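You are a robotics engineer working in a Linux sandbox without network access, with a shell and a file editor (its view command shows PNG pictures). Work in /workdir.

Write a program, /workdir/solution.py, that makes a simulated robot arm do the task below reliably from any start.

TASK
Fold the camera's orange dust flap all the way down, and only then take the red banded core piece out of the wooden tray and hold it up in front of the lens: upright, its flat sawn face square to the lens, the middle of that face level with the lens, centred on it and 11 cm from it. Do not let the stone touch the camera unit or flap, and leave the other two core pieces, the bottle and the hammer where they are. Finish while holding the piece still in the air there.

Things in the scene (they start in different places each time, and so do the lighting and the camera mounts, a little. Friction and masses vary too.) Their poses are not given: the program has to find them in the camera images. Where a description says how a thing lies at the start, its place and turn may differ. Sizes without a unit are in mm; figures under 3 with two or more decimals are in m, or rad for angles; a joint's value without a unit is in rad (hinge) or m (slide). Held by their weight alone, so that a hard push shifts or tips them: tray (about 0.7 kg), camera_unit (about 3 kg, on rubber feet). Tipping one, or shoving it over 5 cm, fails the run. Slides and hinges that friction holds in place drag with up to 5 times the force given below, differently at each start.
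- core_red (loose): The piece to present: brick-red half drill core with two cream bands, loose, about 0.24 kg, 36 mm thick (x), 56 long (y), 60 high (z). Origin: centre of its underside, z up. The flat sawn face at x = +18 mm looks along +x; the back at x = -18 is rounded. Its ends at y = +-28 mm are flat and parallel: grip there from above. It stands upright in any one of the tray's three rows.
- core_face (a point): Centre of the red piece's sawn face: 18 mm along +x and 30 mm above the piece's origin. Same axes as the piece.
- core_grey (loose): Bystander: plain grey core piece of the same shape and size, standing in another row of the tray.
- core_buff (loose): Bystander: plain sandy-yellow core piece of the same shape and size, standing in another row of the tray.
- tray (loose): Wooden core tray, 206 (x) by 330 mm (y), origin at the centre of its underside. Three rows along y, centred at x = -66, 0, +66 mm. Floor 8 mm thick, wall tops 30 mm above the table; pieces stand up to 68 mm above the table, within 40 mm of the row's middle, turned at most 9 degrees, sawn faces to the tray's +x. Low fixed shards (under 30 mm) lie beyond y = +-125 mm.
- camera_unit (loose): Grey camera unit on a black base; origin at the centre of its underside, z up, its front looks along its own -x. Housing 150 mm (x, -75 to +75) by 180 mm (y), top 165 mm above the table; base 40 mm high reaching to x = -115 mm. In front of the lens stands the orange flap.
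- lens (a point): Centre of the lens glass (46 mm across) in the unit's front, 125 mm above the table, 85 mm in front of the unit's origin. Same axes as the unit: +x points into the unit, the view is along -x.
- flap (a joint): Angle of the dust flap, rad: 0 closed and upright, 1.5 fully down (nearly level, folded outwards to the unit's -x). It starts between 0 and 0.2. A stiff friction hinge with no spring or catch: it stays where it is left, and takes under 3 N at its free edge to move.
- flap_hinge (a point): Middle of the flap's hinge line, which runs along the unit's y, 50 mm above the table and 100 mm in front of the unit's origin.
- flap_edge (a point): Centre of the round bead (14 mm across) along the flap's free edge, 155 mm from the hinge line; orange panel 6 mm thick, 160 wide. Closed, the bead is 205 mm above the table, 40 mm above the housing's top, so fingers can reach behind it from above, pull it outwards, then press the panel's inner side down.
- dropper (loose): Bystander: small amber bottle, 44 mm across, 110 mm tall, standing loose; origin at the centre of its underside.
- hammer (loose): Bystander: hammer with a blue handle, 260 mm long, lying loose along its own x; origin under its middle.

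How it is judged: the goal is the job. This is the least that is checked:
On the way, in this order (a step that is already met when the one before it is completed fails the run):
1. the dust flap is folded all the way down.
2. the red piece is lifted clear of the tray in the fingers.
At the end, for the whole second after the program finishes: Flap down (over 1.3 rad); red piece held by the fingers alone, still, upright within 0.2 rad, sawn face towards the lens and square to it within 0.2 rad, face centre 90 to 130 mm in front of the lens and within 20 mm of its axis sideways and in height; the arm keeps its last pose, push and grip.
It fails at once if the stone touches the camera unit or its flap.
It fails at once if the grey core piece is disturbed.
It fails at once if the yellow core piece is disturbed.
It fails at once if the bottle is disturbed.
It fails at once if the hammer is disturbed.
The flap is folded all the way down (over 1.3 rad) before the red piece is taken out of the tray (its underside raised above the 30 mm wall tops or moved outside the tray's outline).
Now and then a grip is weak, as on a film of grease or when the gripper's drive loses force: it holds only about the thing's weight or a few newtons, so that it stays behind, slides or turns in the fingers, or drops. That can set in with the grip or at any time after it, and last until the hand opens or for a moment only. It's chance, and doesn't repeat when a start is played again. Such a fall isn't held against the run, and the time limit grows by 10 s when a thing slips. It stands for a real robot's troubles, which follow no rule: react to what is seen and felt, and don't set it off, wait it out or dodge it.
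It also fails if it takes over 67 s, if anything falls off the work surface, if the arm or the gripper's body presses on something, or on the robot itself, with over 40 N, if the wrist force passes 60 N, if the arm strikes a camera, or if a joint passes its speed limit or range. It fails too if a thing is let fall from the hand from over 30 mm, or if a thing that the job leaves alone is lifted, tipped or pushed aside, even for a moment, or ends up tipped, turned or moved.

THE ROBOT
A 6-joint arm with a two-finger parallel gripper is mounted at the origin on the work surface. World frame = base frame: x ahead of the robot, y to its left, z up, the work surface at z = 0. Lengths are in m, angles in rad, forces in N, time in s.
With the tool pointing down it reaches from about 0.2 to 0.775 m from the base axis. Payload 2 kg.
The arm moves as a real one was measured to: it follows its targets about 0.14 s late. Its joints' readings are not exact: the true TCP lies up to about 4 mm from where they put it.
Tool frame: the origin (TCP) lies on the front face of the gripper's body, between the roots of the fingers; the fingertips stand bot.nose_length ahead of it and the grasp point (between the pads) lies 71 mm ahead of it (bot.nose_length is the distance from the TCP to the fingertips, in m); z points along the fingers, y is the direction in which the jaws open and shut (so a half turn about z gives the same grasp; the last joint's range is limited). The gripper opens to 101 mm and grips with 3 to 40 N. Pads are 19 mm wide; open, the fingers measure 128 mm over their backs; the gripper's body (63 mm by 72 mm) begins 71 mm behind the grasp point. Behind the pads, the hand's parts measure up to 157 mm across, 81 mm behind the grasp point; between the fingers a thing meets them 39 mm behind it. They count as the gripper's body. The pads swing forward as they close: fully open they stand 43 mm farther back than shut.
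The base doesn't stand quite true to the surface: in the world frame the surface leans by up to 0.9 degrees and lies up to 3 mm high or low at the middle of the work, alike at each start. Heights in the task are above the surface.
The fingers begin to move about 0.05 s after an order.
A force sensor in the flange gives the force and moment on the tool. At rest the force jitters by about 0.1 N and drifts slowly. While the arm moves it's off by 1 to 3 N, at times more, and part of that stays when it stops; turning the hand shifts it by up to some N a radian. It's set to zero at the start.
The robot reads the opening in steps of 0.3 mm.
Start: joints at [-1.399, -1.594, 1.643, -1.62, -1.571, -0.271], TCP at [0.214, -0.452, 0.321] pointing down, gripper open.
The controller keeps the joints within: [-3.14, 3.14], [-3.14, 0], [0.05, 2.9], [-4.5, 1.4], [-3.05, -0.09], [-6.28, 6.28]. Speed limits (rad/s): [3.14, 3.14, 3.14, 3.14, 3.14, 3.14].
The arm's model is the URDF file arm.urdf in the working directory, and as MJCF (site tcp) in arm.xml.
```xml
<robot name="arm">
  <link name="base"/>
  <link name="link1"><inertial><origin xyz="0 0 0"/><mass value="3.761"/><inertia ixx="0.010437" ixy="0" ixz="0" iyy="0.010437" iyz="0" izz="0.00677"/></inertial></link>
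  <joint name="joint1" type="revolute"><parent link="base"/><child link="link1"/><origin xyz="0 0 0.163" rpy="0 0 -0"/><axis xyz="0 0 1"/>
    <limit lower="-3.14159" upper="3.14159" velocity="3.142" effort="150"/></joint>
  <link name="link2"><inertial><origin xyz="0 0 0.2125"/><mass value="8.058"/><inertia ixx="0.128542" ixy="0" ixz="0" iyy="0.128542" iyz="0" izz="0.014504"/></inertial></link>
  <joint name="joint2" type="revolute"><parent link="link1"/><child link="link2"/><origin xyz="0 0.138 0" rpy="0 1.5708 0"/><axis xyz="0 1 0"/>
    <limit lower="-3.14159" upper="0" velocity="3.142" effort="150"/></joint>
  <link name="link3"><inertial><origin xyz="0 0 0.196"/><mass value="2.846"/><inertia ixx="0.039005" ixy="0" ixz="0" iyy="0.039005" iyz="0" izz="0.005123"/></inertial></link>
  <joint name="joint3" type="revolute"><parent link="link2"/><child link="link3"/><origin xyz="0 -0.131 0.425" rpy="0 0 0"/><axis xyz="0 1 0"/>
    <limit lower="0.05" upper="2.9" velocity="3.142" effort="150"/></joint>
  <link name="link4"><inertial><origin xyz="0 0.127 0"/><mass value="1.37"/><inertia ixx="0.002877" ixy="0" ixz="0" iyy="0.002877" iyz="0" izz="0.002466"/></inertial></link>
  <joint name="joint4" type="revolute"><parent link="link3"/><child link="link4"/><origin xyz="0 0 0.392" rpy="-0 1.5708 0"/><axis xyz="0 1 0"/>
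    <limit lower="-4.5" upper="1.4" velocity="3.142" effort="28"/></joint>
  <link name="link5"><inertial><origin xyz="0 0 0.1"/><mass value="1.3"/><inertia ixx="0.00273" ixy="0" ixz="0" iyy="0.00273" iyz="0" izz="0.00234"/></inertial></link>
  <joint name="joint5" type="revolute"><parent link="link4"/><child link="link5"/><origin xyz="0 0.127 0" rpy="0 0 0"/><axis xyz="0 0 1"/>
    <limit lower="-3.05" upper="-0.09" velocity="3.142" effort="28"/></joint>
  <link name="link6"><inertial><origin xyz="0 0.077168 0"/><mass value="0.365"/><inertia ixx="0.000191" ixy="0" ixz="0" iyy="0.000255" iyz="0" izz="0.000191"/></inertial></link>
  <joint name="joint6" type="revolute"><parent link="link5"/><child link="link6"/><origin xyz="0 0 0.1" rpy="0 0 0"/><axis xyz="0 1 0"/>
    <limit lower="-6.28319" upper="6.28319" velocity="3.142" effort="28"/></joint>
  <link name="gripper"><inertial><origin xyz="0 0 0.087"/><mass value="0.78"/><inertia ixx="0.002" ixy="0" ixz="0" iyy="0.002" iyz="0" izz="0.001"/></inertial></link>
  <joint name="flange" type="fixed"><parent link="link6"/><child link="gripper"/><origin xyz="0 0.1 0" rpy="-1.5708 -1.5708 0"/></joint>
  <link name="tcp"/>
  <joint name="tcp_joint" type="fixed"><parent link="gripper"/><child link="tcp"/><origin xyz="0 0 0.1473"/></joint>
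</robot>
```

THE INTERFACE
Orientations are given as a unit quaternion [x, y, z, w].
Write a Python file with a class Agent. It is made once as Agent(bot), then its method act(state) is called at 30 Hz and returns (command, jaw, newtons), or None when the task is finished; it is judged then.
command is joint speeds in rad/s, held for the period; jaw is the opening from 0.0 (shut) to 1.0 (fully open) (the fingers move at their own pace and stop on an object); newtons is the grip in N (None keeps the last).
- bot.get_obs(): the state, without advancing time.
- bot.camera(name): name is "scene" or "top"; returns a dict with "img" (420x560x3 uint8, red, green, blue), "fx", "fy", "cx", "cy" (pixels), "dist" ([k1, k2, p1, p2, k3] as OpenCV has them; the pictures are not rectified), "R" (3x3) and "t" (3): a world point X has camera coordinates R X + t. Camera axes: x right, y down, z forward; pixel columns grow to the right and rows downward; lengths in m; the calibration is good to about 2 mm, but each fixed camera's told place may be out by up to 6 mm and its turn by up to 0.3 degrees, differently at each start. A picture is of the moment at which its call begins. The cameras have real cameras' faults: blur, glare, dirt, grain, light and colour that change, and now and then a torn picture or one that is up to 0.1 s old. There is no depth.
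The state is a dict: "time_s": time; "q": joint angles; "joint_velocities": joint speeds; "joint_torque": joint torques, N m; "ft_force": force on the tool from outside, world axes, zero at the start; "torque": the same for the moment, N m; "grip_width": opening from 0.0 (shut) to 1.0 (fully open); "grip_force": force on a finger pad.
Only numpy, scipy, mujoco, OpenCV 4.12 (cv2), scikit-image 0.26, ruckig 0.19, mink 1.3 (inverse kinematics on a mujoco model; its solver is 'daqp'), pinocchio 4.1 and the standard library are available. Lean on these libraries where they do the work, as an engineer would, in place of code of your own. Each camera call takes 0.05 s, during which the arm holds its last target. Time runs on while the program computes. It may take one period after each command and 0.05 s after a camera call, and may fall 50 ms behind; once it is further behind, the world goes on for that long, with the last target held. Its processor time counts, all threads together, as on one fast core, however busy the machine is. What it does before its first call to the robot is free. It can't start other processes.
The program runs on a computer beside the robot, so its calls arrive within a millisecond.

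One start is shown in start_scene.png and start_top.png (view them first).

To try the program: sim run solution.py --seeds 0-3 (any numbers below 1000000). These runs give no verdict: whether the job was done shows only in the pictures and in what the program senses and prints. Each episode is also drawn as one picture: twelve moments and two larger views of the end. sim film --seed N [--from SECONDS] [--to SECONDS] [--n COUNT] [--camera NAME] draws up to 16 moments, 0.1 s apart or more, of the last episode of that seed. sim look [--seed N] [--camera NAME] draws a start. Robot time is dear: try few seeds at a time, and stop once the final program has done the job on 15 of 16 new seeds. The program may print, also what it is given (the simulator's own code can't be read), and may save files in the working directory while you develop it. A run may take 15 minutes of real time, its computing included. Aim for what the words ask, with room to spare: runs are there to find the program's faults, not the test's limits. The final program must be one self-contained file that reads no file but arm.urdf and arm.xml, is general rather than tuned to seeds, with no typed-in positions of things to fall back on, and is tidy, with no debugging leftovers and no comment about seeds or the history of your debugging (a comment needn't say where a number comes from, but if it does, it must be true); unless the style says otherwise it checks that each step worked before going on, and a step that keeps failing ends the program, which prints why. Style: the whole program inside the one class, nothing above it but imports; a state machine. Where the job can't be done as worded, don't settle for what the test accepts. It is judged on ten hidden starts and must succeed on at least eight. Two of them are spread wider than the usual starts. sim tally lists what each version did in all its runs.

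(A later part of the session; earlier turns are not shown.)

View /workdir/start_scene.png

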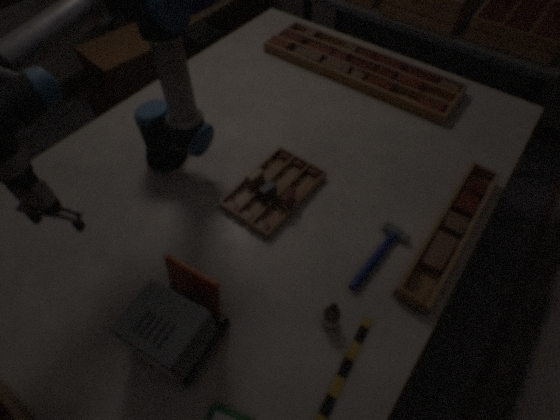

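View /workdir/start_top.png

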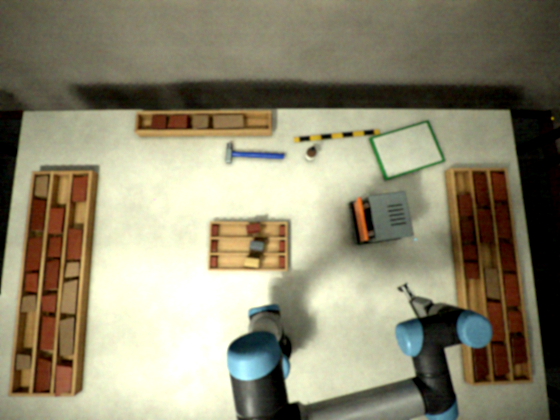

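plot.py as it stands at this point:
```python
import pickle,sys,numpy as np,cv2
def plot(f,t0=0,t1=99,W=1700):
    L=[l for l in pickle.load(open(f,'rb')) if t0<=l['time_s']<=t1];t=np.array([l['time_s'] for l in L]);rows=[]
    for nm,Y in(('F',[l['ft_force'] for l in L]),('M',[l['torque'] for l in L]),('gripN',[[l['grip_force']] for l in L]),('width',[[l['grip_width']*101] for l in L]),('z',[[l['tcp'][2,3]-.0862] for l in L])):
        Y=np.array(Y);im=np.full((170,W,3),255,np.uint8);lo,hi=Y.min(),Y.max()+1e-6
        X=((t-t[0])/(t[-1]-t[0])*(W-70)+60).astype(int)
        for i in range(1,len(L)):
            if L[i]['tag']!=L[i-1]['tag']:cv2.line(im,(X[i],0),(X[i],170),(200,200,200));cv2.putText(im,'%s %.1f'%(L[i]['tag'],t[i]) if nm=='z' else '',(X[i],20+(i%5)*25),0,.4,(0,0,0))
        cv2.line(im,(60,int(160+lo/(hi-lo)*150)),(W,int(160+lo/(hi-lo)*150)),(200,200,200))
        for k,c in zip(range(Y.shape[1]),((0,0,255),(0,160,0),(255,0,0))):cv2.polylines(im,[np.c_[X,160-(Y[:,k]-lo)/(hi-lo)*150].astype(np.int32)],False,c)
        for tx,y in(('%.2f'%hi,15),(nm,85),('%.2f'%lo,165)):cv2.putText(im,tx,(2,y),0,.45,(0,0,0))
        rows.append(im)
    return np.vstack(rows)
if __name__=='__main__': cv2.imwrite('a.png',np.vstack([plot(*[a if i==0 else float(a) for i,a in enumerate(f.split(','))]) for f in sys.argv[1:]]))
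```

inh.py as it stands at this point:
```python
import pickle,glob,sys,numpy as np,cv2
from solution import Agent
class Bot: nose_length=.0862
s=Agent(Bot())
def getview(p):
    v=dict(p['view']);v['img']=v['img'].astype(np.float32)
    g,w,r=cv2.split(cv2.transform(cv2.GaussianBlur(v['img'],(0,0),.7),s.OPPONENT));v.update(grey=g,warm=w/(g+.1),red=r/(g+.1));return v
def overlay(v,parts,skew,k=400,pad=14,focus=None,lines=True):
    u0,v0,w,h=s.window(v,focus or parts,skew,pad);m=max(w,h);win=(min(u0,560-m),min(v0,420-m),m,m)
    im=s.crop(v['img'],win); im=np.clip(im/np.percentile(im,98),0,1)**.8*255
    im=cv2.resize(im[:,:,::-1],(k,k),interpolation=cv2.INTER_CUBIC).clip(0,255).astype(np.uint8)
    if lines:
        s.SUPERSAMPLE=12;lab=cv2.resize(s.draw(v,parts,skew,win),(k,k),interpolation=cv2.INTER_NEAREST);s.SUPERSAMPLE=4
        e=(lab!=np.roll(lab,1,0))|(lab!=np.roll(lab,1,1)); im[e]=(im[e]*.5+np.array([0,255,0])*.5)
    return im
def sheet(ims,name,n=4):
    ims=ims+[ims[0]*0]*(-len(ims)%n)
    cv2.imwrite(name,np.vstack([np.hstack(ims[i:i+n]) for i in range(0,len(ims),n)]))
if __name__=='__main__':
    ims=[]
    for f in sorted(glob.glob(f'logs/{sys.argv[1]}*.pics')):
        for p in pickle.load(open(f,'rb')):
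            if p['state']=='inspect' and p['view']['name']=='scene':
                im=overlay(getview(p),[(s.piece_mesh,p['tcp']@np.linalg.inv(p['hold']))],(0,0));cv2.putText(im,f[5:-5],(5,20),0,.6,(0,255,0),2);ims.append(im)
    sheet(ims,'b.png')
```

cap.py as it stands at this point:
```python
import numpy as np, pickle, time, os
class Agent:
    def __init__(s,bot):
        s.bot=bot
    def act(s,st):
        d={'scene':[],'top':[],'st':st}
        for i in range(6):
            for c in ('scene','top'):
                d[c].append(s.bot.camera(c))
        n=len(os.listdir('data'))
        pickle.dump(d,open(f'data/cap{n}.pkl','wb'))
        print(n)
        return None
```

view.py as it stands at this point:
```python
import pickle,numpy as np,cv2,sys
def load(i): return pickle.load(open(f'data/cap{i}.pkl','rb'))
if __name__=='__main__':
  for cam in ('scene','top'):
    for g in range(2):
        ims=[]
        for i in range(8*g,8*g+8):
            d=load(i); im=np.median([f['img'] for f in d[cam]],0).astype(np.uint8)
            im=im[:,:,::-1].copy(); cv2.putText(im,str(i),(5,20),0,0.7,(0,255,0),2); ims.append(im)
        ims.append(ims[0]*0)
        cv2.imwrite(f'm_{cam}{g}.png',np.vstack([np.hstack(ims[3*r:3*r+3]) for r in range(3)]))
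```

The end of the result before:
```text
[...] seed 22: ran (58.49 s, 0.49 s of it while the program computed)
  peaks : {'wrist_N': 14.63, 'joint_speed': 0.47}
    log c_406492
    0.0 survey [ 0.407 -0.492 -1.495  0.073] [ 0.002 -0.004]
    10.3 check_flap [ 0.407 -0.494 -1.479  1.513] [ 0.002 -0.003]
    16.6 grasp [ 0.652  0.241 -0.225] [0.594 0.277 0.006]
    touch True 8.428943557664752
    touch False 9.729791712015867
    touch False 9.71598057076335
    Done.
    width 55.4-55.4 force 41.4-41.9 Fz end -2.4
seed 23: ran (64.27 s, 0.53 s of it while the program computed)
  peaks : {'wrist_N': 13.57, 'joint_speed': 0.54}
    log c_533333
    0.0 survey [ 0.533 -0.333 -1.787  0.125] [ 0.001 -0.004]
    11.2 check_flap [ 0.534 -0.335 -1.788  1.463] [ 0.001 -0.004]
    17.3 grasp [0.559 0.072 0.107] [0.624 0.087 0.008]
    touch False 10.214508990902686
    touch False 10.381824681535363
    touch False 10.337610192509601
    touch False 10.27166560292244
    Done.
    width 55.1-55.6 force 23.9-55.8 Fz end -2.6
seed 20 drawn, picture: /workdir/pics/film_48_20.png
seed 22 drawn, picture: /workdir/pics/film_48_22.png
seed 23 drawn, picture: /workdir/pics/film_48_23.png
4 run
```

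```bash
cd /workdir; python plot.py logs/c_533333.log,16,64; python inh.py c; sim look --seed 21 --camera top; sim look --seed 21 --camera scene; ls -t pics | head -3;  python - <<'E'
import cv2,glob,os
f=sorted(glob.glob('pics/look*'),key=os.path.getmtime)[-2:]
cv2.imwrite('c.png',cv2.hconcat([cv2.imread(x) for x in f]))
E
```

View /workdir/a.png

View /workdir/b.png

View /workdir/c.png

```text
picture: /workdir/pics/look_3.png
picture: /workdir/pics/look_4.png
look_4.png
look_3.png
film_48_23.png
```

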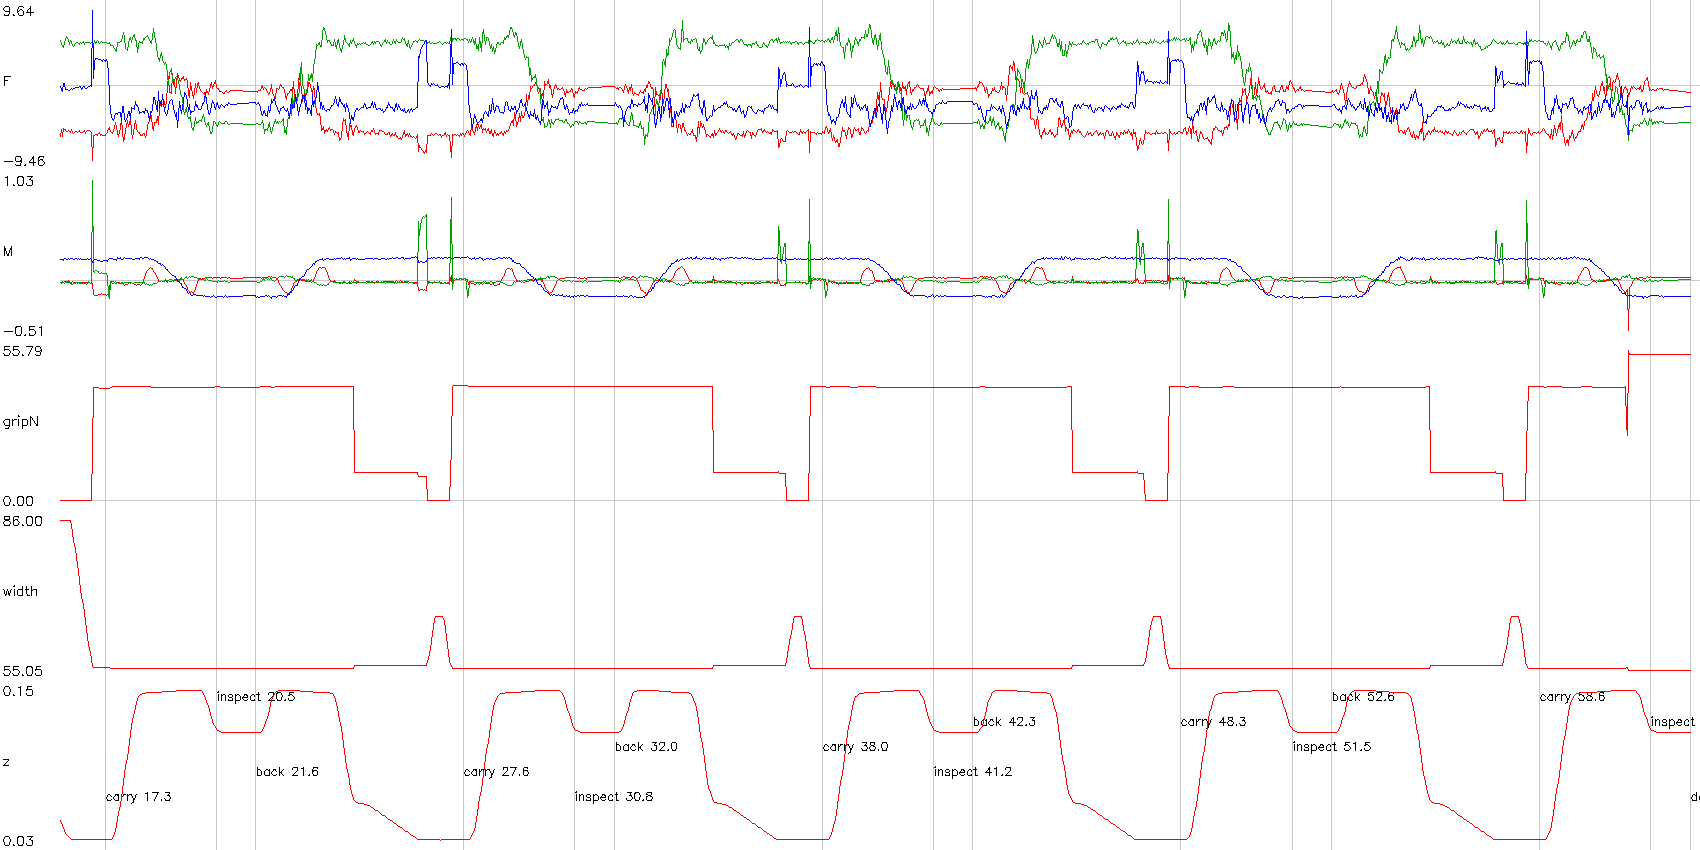

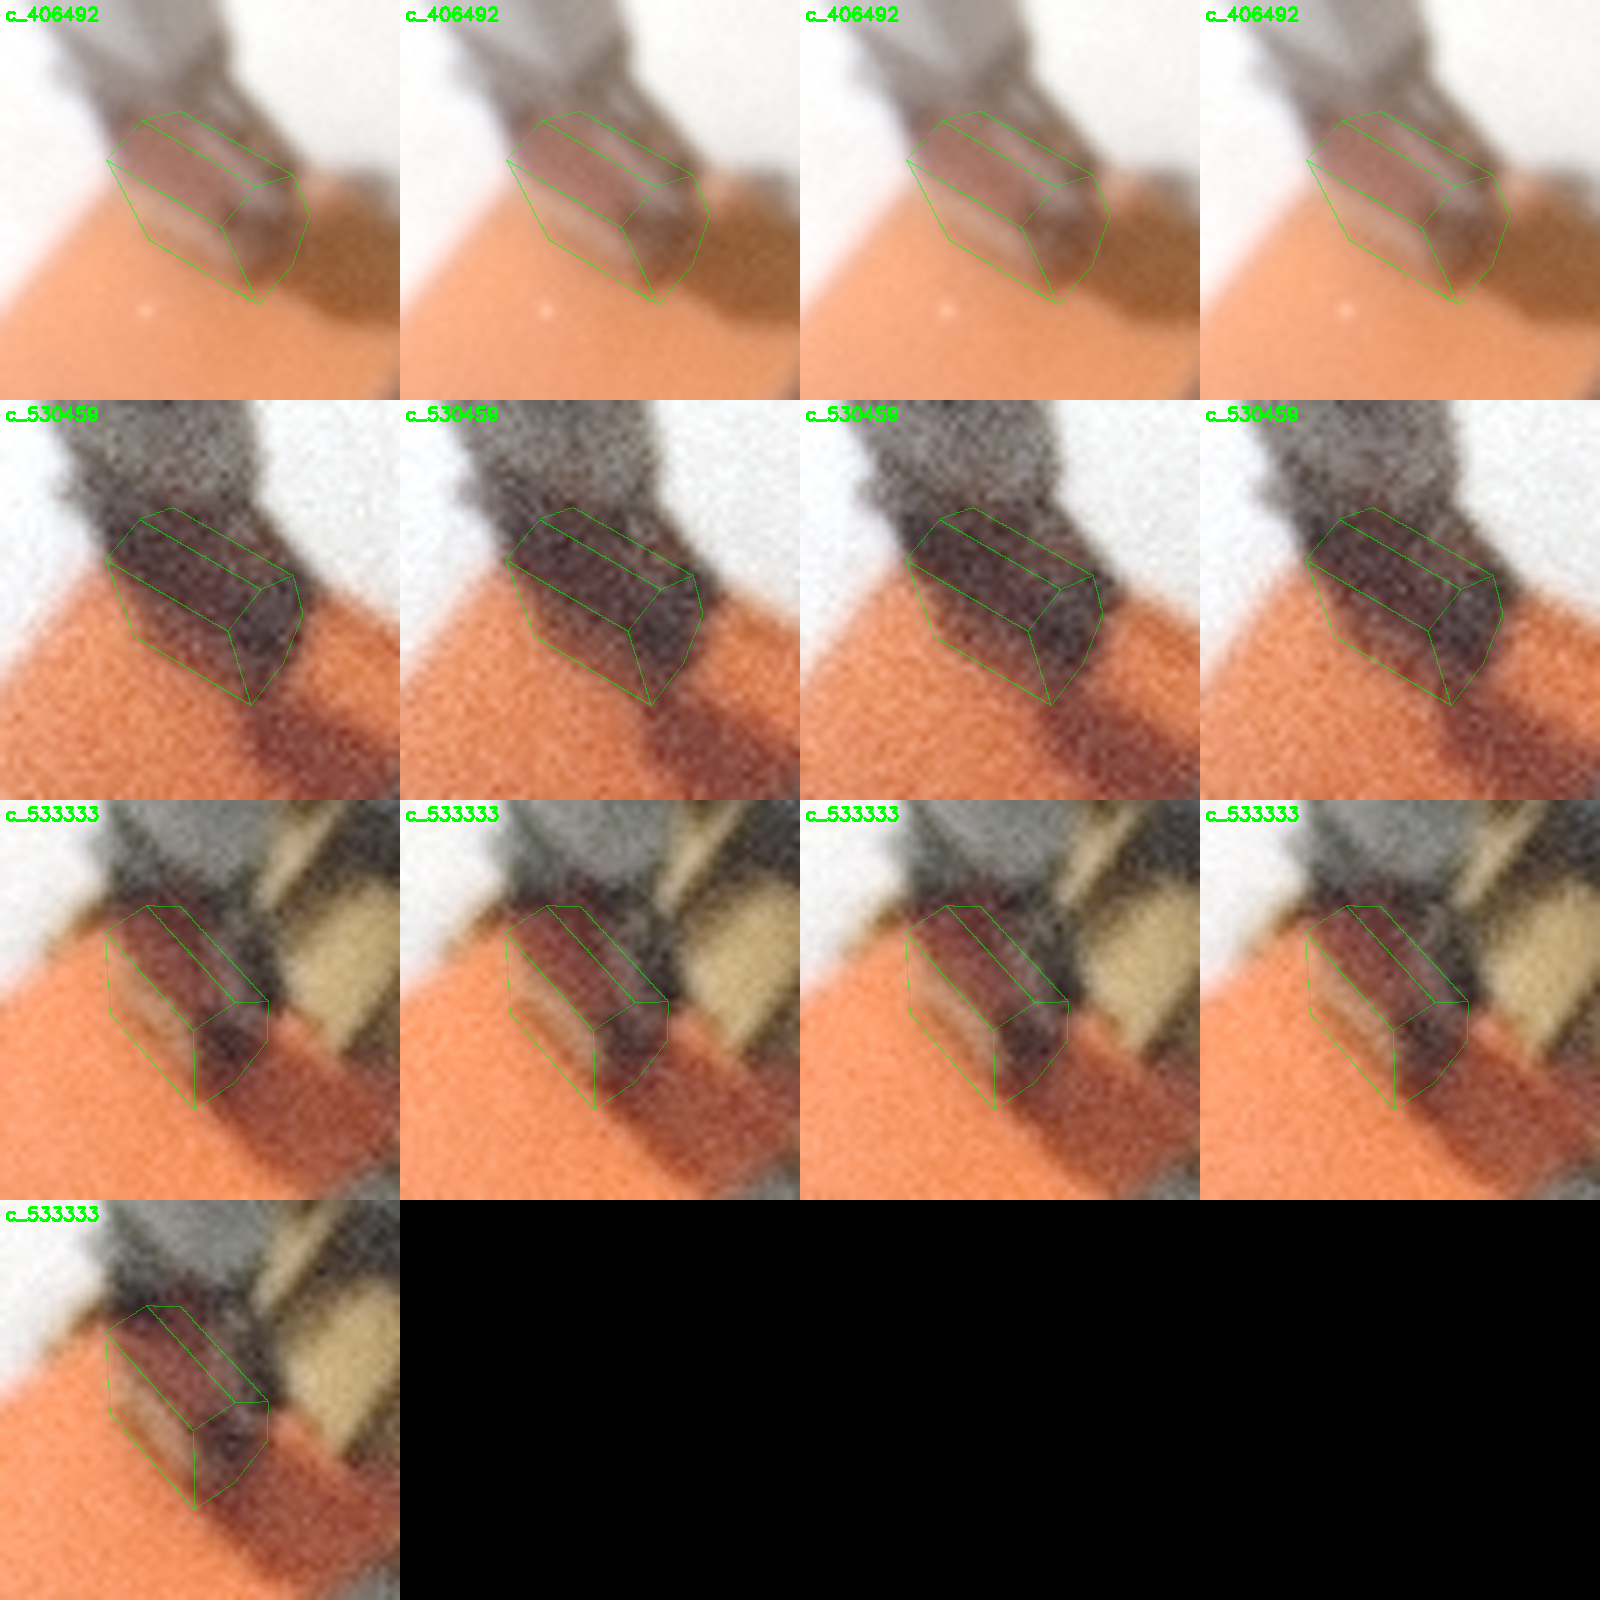

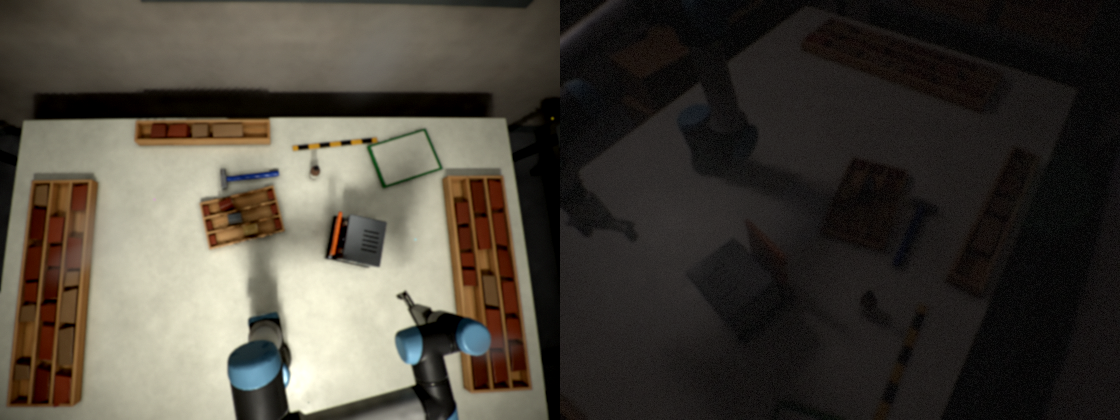

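```bash
cd /workdir; mkdir -p d2; cat > cap.py <<'E'
import numpy as np, pickle, hashlib
class Agent:
    def __init__(s,bot): s.bot=bot
    def act(s,st):
        d={c:[s.bot.camera(c) for _ in range(n)] for c,n in(('scene',20),('top',4))}
        n=hashlib.md5(d['top'][0]['t'].tobytes()).hexdigest()[:8]
        pickle.dump(d,open(f'd2/{n}.pkl','wb')); print('ID',n)
E
sim run cap.py --seeds 21,30-68 > cap.out; python - <<'E'
import re,os
for s,n in re.findall(r'seed (\d+): ran.*?ID (\w+)',open('cap.out').read(),re.S): os.rename(f'd2/{n}.pkl',f'data/cap{s}.pkl')
E
cat > ev.py <<'E'
import os;os.environ['OMP_NUM_THREADS']=os.environ['OPENBLAS_NUM_THREADS']='1'
from inh import *
from view import load
from multiprocessing import Pool
import time
np.set_printoptions(precision=3,suppress=True,linewidth=220)
IDS=list(range(16))+[21]+list(range(30,69))
reg=s.register;M=[]
def register(*a,**k): r=reg(*a,**k);M.append(r[0]);return r
s.register=register
def one(i):
    d=load(i);t0=time.process_time();s.unit=None
    s.views=[s.make_view(c,d[c][:int(os.environ.get('NF',20))]) for c in('scene','top')]
    M.clear();u,us,ug=s.search_unit();mu=max(M);M.clear();s.tray,s.tray_skew,tg=s.search_tray();mt=max(M);P=s.search_rows();dt=time.process_time()-t0
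    loc=None if P is None else np.linalg.inv(s.on_surface(*s.tray))@P
    txt=f"{i:2d} U{u} {us*1000//1} {mu:.2f} {int(ug)} T{s.tray} {s.tray_skew*1000//1} {mt:.2f} {int(tg)} P{None if P is None else np.r_[loc[:2,3],np.arctan2(loc[1,0],loc[0,0])]} {dt:.2f}"
    A=[overlay(v,s.unit_parts(u,v),us,180,4) for v in s.views];B=[overlay(v,[(s.piece_mesh,P if P is not None else s.on_surface(*s.tray))],s.tray_skew,180,14) for v in s.views]
    for X in(A,B):cv2.putText(X[0],str(i),(3,15),0,.5,(0,0,255),2)
    return txt,A,B,(u,us,s.tray,s.tray_skew,P)
if __name__=='__main__':
    ids=[int(a) for a in sys.argv[1:]] or IDS
    R=Pool(4).map(one,ids)
    for r in R:print(r[0])
    sheet(sum([r[1] for r in R],[]),'a.png',10);sheet(sum([r[2] for r in R],[]),'b.png',10)
    if not sys.argv[1:]:pickle.dump(dict(zip(ids,[r[3] for r in R])),open('res2.pkl','wb'))
E
NF=10 python ev.py
```

View /workdir/a.png

```text
 0 U[ 0.526 -0.376 -1.318  0.058] [-4.  4.] 0.73 1 T[0.555 0.292 0.027] [-4.  3.] 0.57 1 P[-0.067  0.08  -0.027] 0.36
 1 U[ 0.547 -0.456 -1.846  0.16 ] [ 5. -1.] 0.68 1 T[0.571 0.126 0.02 ] [ 6. -3.] 0.62 1 P[-0.001  0.087  0.024] 0.33
 2 U[ 0.597 -0.333 -1.806  0.112] [ 0. -2.] 0.65 1 T[0.466 0.288 0.186] [ 2. -4.] 0.57 1 P[0.002 0.037 0.002] 0.35
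 3 U[ 0.499 -0.465 -1.692  0.004] [-2.  1.] 0.67 1 T[ 0.455  0.108 -0.228] [0. 2.] 0.52 1 P[ 0.065  0.014 -0.018] 0.35
 4 U[ 0.463 -0.423 -1.524  0.018] [ 0. -3.] 0.70 1 T[0.461 0.186 0.119] [ 0. -1.] 0.54 1 P[0.07  0.007 0.03 ] 0.34
 5 U[ 0.527 -0.322 -1.804  0.111] [ 4. -2.] 0.69 1 T[ 0.589  0.116 -0.11 ] [ 4. -3.] 0.59 1 P[0.002 0.017 0.013] 0.34
 6 U[ 0.47  -0.314 -1.639  0.184] [-1. -3.] 0.69 1 T[0.532 0.183 0.094] [-2. -3.] 0.65 1 P[-0.07   0.081 -0.16 ] 0.31
 7 U[ 0.419 -0.403 -1.414  0.174] [-4.  0.] 0.70 1 T[ 0.437  0.119 -0.201] [-5.  3.] 0.49 1 P[ 0.002  0.073 -0.089] 0.37
 8 U[ 0.409 -0.295 -1.719  0.049] [ 1. -3.] 0.64 1 T[0.605 0.049 0.151] [ 0. -3.] 0.57 1 P[-0.068 -0.094 -0.064] 0.33
 9 U[ 0.522 -0.38  -1.419  0.143] [ 4. -1.] 0.68 1 T[ 0.493  0.087 -0.237] [ 5. -3.] 0.48 1 P[-0.066  0.017 -0.125] 0.35
10 U[ 0.414 -0.306 -1.834  0.027] [-1.  1.] 0.64 1 T[0.543 0.038 0.227] [0. 1.] 0.50 1 P[-0.004 -0.05   0.007] 0.34
11 U[ 0.498 -0.443 -1.769  0.09 ] [-3. -3.] 0.71 1 T[ 0.454  0.094 -0.038] [-2. -3.] 0.65 1 P[ 0.067 -0.06   0.075] 0.35
12 U[ 0.435 -0.265 -1.753  0.075] [-3.  2.] 0.59 1 T[0.434 0.235 0.195] [-3.  4.] 0.53 1 P[-0.004  0.009 -0.057] 0.32
13 U[ 0.507 -0.479 -1.705  0.011] [ 3. -1.] 0.68 1 T[0.581 0.063 0.203] [4. 1.] 0.55 1 P[-0.063 -0.019 -0.073] 0.32
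14 U[ 0.472 -0.48  -1.371  0.128] [ 0. -1.] 0.63 1 T[ 0.455  0.263 -0.014] [-1. -1.] 0.57 1 P[0.07  0.002 0.107] 0.35
15 U[ 0.464 -0.488 -1.822  0.103] [0. 0.] 0.57 1 T[ 0.479  0.1   -0.021] [-1.  1.] 0.55 1 P[-0.071  0.061  0.041] 0.36
21 U[0.609 0.098 2.094 0.08 ] [ 7. 13.] 0.09 0 T[0.583 0.132 0.23 ] [4. 0.] 0.56 1 P[0.064 0.051 0.104] 0.36
30 U[ 0.414 -0.287 -1.516  0.145] [-3. -2.] 0.67 1 T[ 0.519  0.087 -0.049] [-4. -1.] 0.53 1 P[-0.067 -0.021  0.107] 0.34
31 U[ 0.596 -0.403 -1.585  0.14 ] [6. 0.] 0.69 1 T[0.492 0.156 0.243] [ 6. -1.] 0.57 1 P[ 0.063 -0.061  0.064] 0.32
32 U[ 0.473 -0.439 -1.675  0.132] [2. 3.] 0.70 1 T[0.605 0.211 0.168] [3. 5.] 0.58 1 P[ 0.002 -0.044 -0.056] 0.37
33 U[ 0.561 -0.333 -1.711  0.12 ] [ 0. -1.] 0.67 1 T[ 0.535  0.231 -0.151] [-1.  0.] 0.70 1 P[-0.067 -0.01  -0.033] 0.33
34 U[ 0.4   -0.382 -1.489  0.086] [ 1. -3.] 0.65 1 T[0.504 0.162 0.014] [ 0. -3.] 0.60 1 P[-0.004  0.029  0.081] 0.30
35 U[ 0.435 -0.442 -1.326  0.018] [0. 2.] 0.76 1 T[0.408 0.195 0.155] [-2.  4.] 0.57 1 P[-0.002 -0.04   0.136] 0.31
36 U[ 0.421 -0.486 -1.631  0.125] [-1. -4.] 0.72 1 T[ 0.425  0.254 -0.129] [-3. -4.] 0.61 1 P[ 0.005  0.065 -0.02 ] 0.31
37 U[ 0.477 -0.499 -1.457  0.039] [ 0. -4.] 0.55 1 T[ 0.48   0.158 -0.157] [-4. -1.] 0.58 1 P[-0.069  0.027 -0.076] 0.35
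38 U[ 0.527 -0.452 -1.496  0.197] [3. 4.] 0.68 1 T[ 0.407  0.195 -0.033] [2. 6.] 0.53 1 P[ 0.061  0.002 -0.029] 0.33
39 U[ 0.424 -0.34  -1.685  0.115] [-3. -2.] 0.62 1 T[0.447 0.145 0.221] [-4. -2.] 0.59 1 PNone 0.32
40 U[ 0.535 -0.46  -1.817  0.124] [-5. -5.] 0.63 1 T[0.504 0.095 0.05 ] [-5. -7.] 0.64 1 P[-0.008 -0.025  0.036] 0.34
41 U[ 0.532 -0.299 -1.387  0.165] [-2. -1.] 0.65 1 T[ 0.538  0.13  -0.079] [-3. -1.] 0.58 1 P[-0.071  0.038 -0.034] 0.35
42 U[ 0.538 -0.471 -1.462  0.024] [-1. -1.] 0.72 1 T[ 0.564  0.104 -0.188] [-1. -1.] 0.51 1 P[-0.066 -0.029  0.046] 0.35
43 U[ 0.433 -0.403 -1.384  0.117] [ 0. -3.] 0.64 1 T[ 0.422  0.148 -0.037] [-1. -5.] 0.53 1 P[ 0.066  0.059 -0.01 ] 0.33
44 U[ 0.441 -0.36  -1.311  0.028] [ 0. -1.] 0.70 1 T[0.513 0.064 0.091] [-1. -1.] 0.59 1 P[0.07  0.    0.066] 0.32
45 U[ 0.415 -0.401 -1.396  0.099] [ 7. -5.] 0.68 1 T[ 0.559  0.294 -0.043] [ 6. -5.] 0.57 1 P[ 0.068 -0.013  0.083] 0.33
46 U[ 0.557 -0.438 -1.505  0.191] [-1. -1.] 0.69 1 T[0.507 0.222 0.007] [ 0. -2.] 0.50 1 P[-0.002 -0.083  0.057] 0.35
47 U[ 0.648 -0.27  -1.789  0.187] [3. 2.] 0.58 1 T[ 0.701  0.152 -1.549] [ 2. 19.] 0.26 0 PNone 0.42
48 U[ 0.496 -0.496 -1.464  0.124] [ 0. -1.] 0.63 1 T[0.649 0.258 0.137] [ 1. -1.] 0.53 1 P[-0.066 -0.072 -0.04 ] 0.35
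49 U[ 0.552 -0.444 -1.502  0.127] [ 0. -2.] 0.70 1 T[0.564 0.188 0.006] [ 2. -3.] 0.56 1 P[-0.005  0.034 -0.023] 0.35
50 U[ 0.567 -0.438 -1.3    0.066] [-2. -6.] 0.61 1 T[ 0.587  0.013 -0.048] [-1. -5.] 0.50 1 P[-0.07   0.004  0.068] 0.36
51 U[ 0.565 -0.298 -1.724  0.154] [3. 5.] 0.59 1 T[ 0.596  0.074 -0.038] [4. 5.] 0.50 1 P[ 0.002 -0.009 -0.061] 0.36
52 U[ 0.511 -0.474 -1.847  0.092] [ 0. -5.] 0.63 1 T[ 0.539  0.192 -0.128] [-1. -4.] 0.59 1 P[-0.065 -0.088 -0.032] 0.33
53 U[ 0.512 -0.392 -1.329  0.02 ] [-1. -6.] 0.75 1 T[0.602 0.078 0.254] [-2. -8.] 0.64 1 P[ 0.065 -0.034 -0.019] 0.33
54 U[ 0.416 -0.427 -1.535  0.021] [ 2. -3.] 0.53 1 T[0.442 0.072 0.211] [-1. -2.] 0.59 1 P[ 0.066  0.065 -0.078] 0.33
55 U[ 0.467 -0.347 -1.721  0.102] [-5.  1.] 0.71 1 T[ 0.502  0.198 -0.215] [-3.  1.] 0.61 1 P[-0.067 -0.012 -0.09 ] 0.35
56 U[ 0.557 -0.459 -1.442  0.118] [-1. -6.] 0.60 1 T[0.481 0.172 0.043] [-2. -4.] 0.46 1 P[-0.068 -0.067  0.027] 0.42
57 U[ 0.56  -0.339 -1.665  0.084] [2. 1.] 0.70 1 T[ 0.55   0.181 -0.108] [2. 2.] 0.56 1 P[0.006 0.005 0.16 ] 0.31
58 U[ 0.436 -0.372 -1.733  0.165] [ 3. -1.] 0.62 1 T[0.404 0.139 0.017] [ 1. -2.] 0.52 1 P[ 0.066 -0.001  0.142] 0.32
59 U[ 0.623 -0.353 -1.641  0.038] [ 4. -2.] 0.59 1 T[ 0.62   0.034 -0.199] [ 4. -1.] 0.58 1 P[-0.066  0.021 -0.115] 0.35
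60 U[ 0.415 -0.418 -1.301  0.171] [ 2. -1.] 0.59 1 T[ 0.474  0.236 -0.055] [ 1. -1.] 0.53 1 P[0.064 0.018 0.009] 0.35
61 U[ 0.6    0.67  -1.578  0.072] [-9. 30.] 0.12 0 T[ 0.589  0.127 -0.156] [-1. -2.] 0.48 1 P[-0.064  0.022 -0.102] 0.36
62 U[ 0.497 -0.318 -1.69   0.126] [-5. -1.] 0.61 1 T[0.481 0.255 0.163] [-6. -1.] 0.54 1 P[-0.069  0.01  -0.075] 0.31
63 U[ 0.469 -0.293 -1.567  0.023] [-5. -6.] 0.58 1 T[ 0.473  0.2   -0.04 ] [-8. -6.] 0.51 1 P[ 0.063  0.043 -0.113] 0.29
64 U[ 0.604 -0.386 -1.669  0.176] [5. 2.] 0.64 1 T[ 0.607  0.179 -0.175] [4. 5.] 0.51 1 P[0.07  0.015 0.109] 0.35
65 U[ 0.366 -0.407 -1.726  0.167] [ 3. -2.] 0.61 1 T[ 0.449  0.033 -0.178] [ 3. -1.] 0.51 1 P[0.064 0.03  0.16 ] 0.36
66 U[ 0.573 -0.348 -1.502  0.106] [-1.  1.] 0.63 1 T[ 0.591  0.12  -0.019] [-1.  2.] 0.50 1 P[-0.001  0.093 -0.111] 0.41
67 U[ 0.408 -0.464 -1.691  0.106] [1. 3.] 0.61 1 T[ 0.579  0.184 -0.205] [2. 9.] 0.53 1 P[0.002 0.002 0.049] 0.38
68 U[ 0.53  -0.382 -1.496  0.198] [ 4. -1.] 0.74 1 T[0.615 0.063 0.057] [3. 0.] 0.53 1 P[ 0.057  0.007 -0.005] 0.34
```

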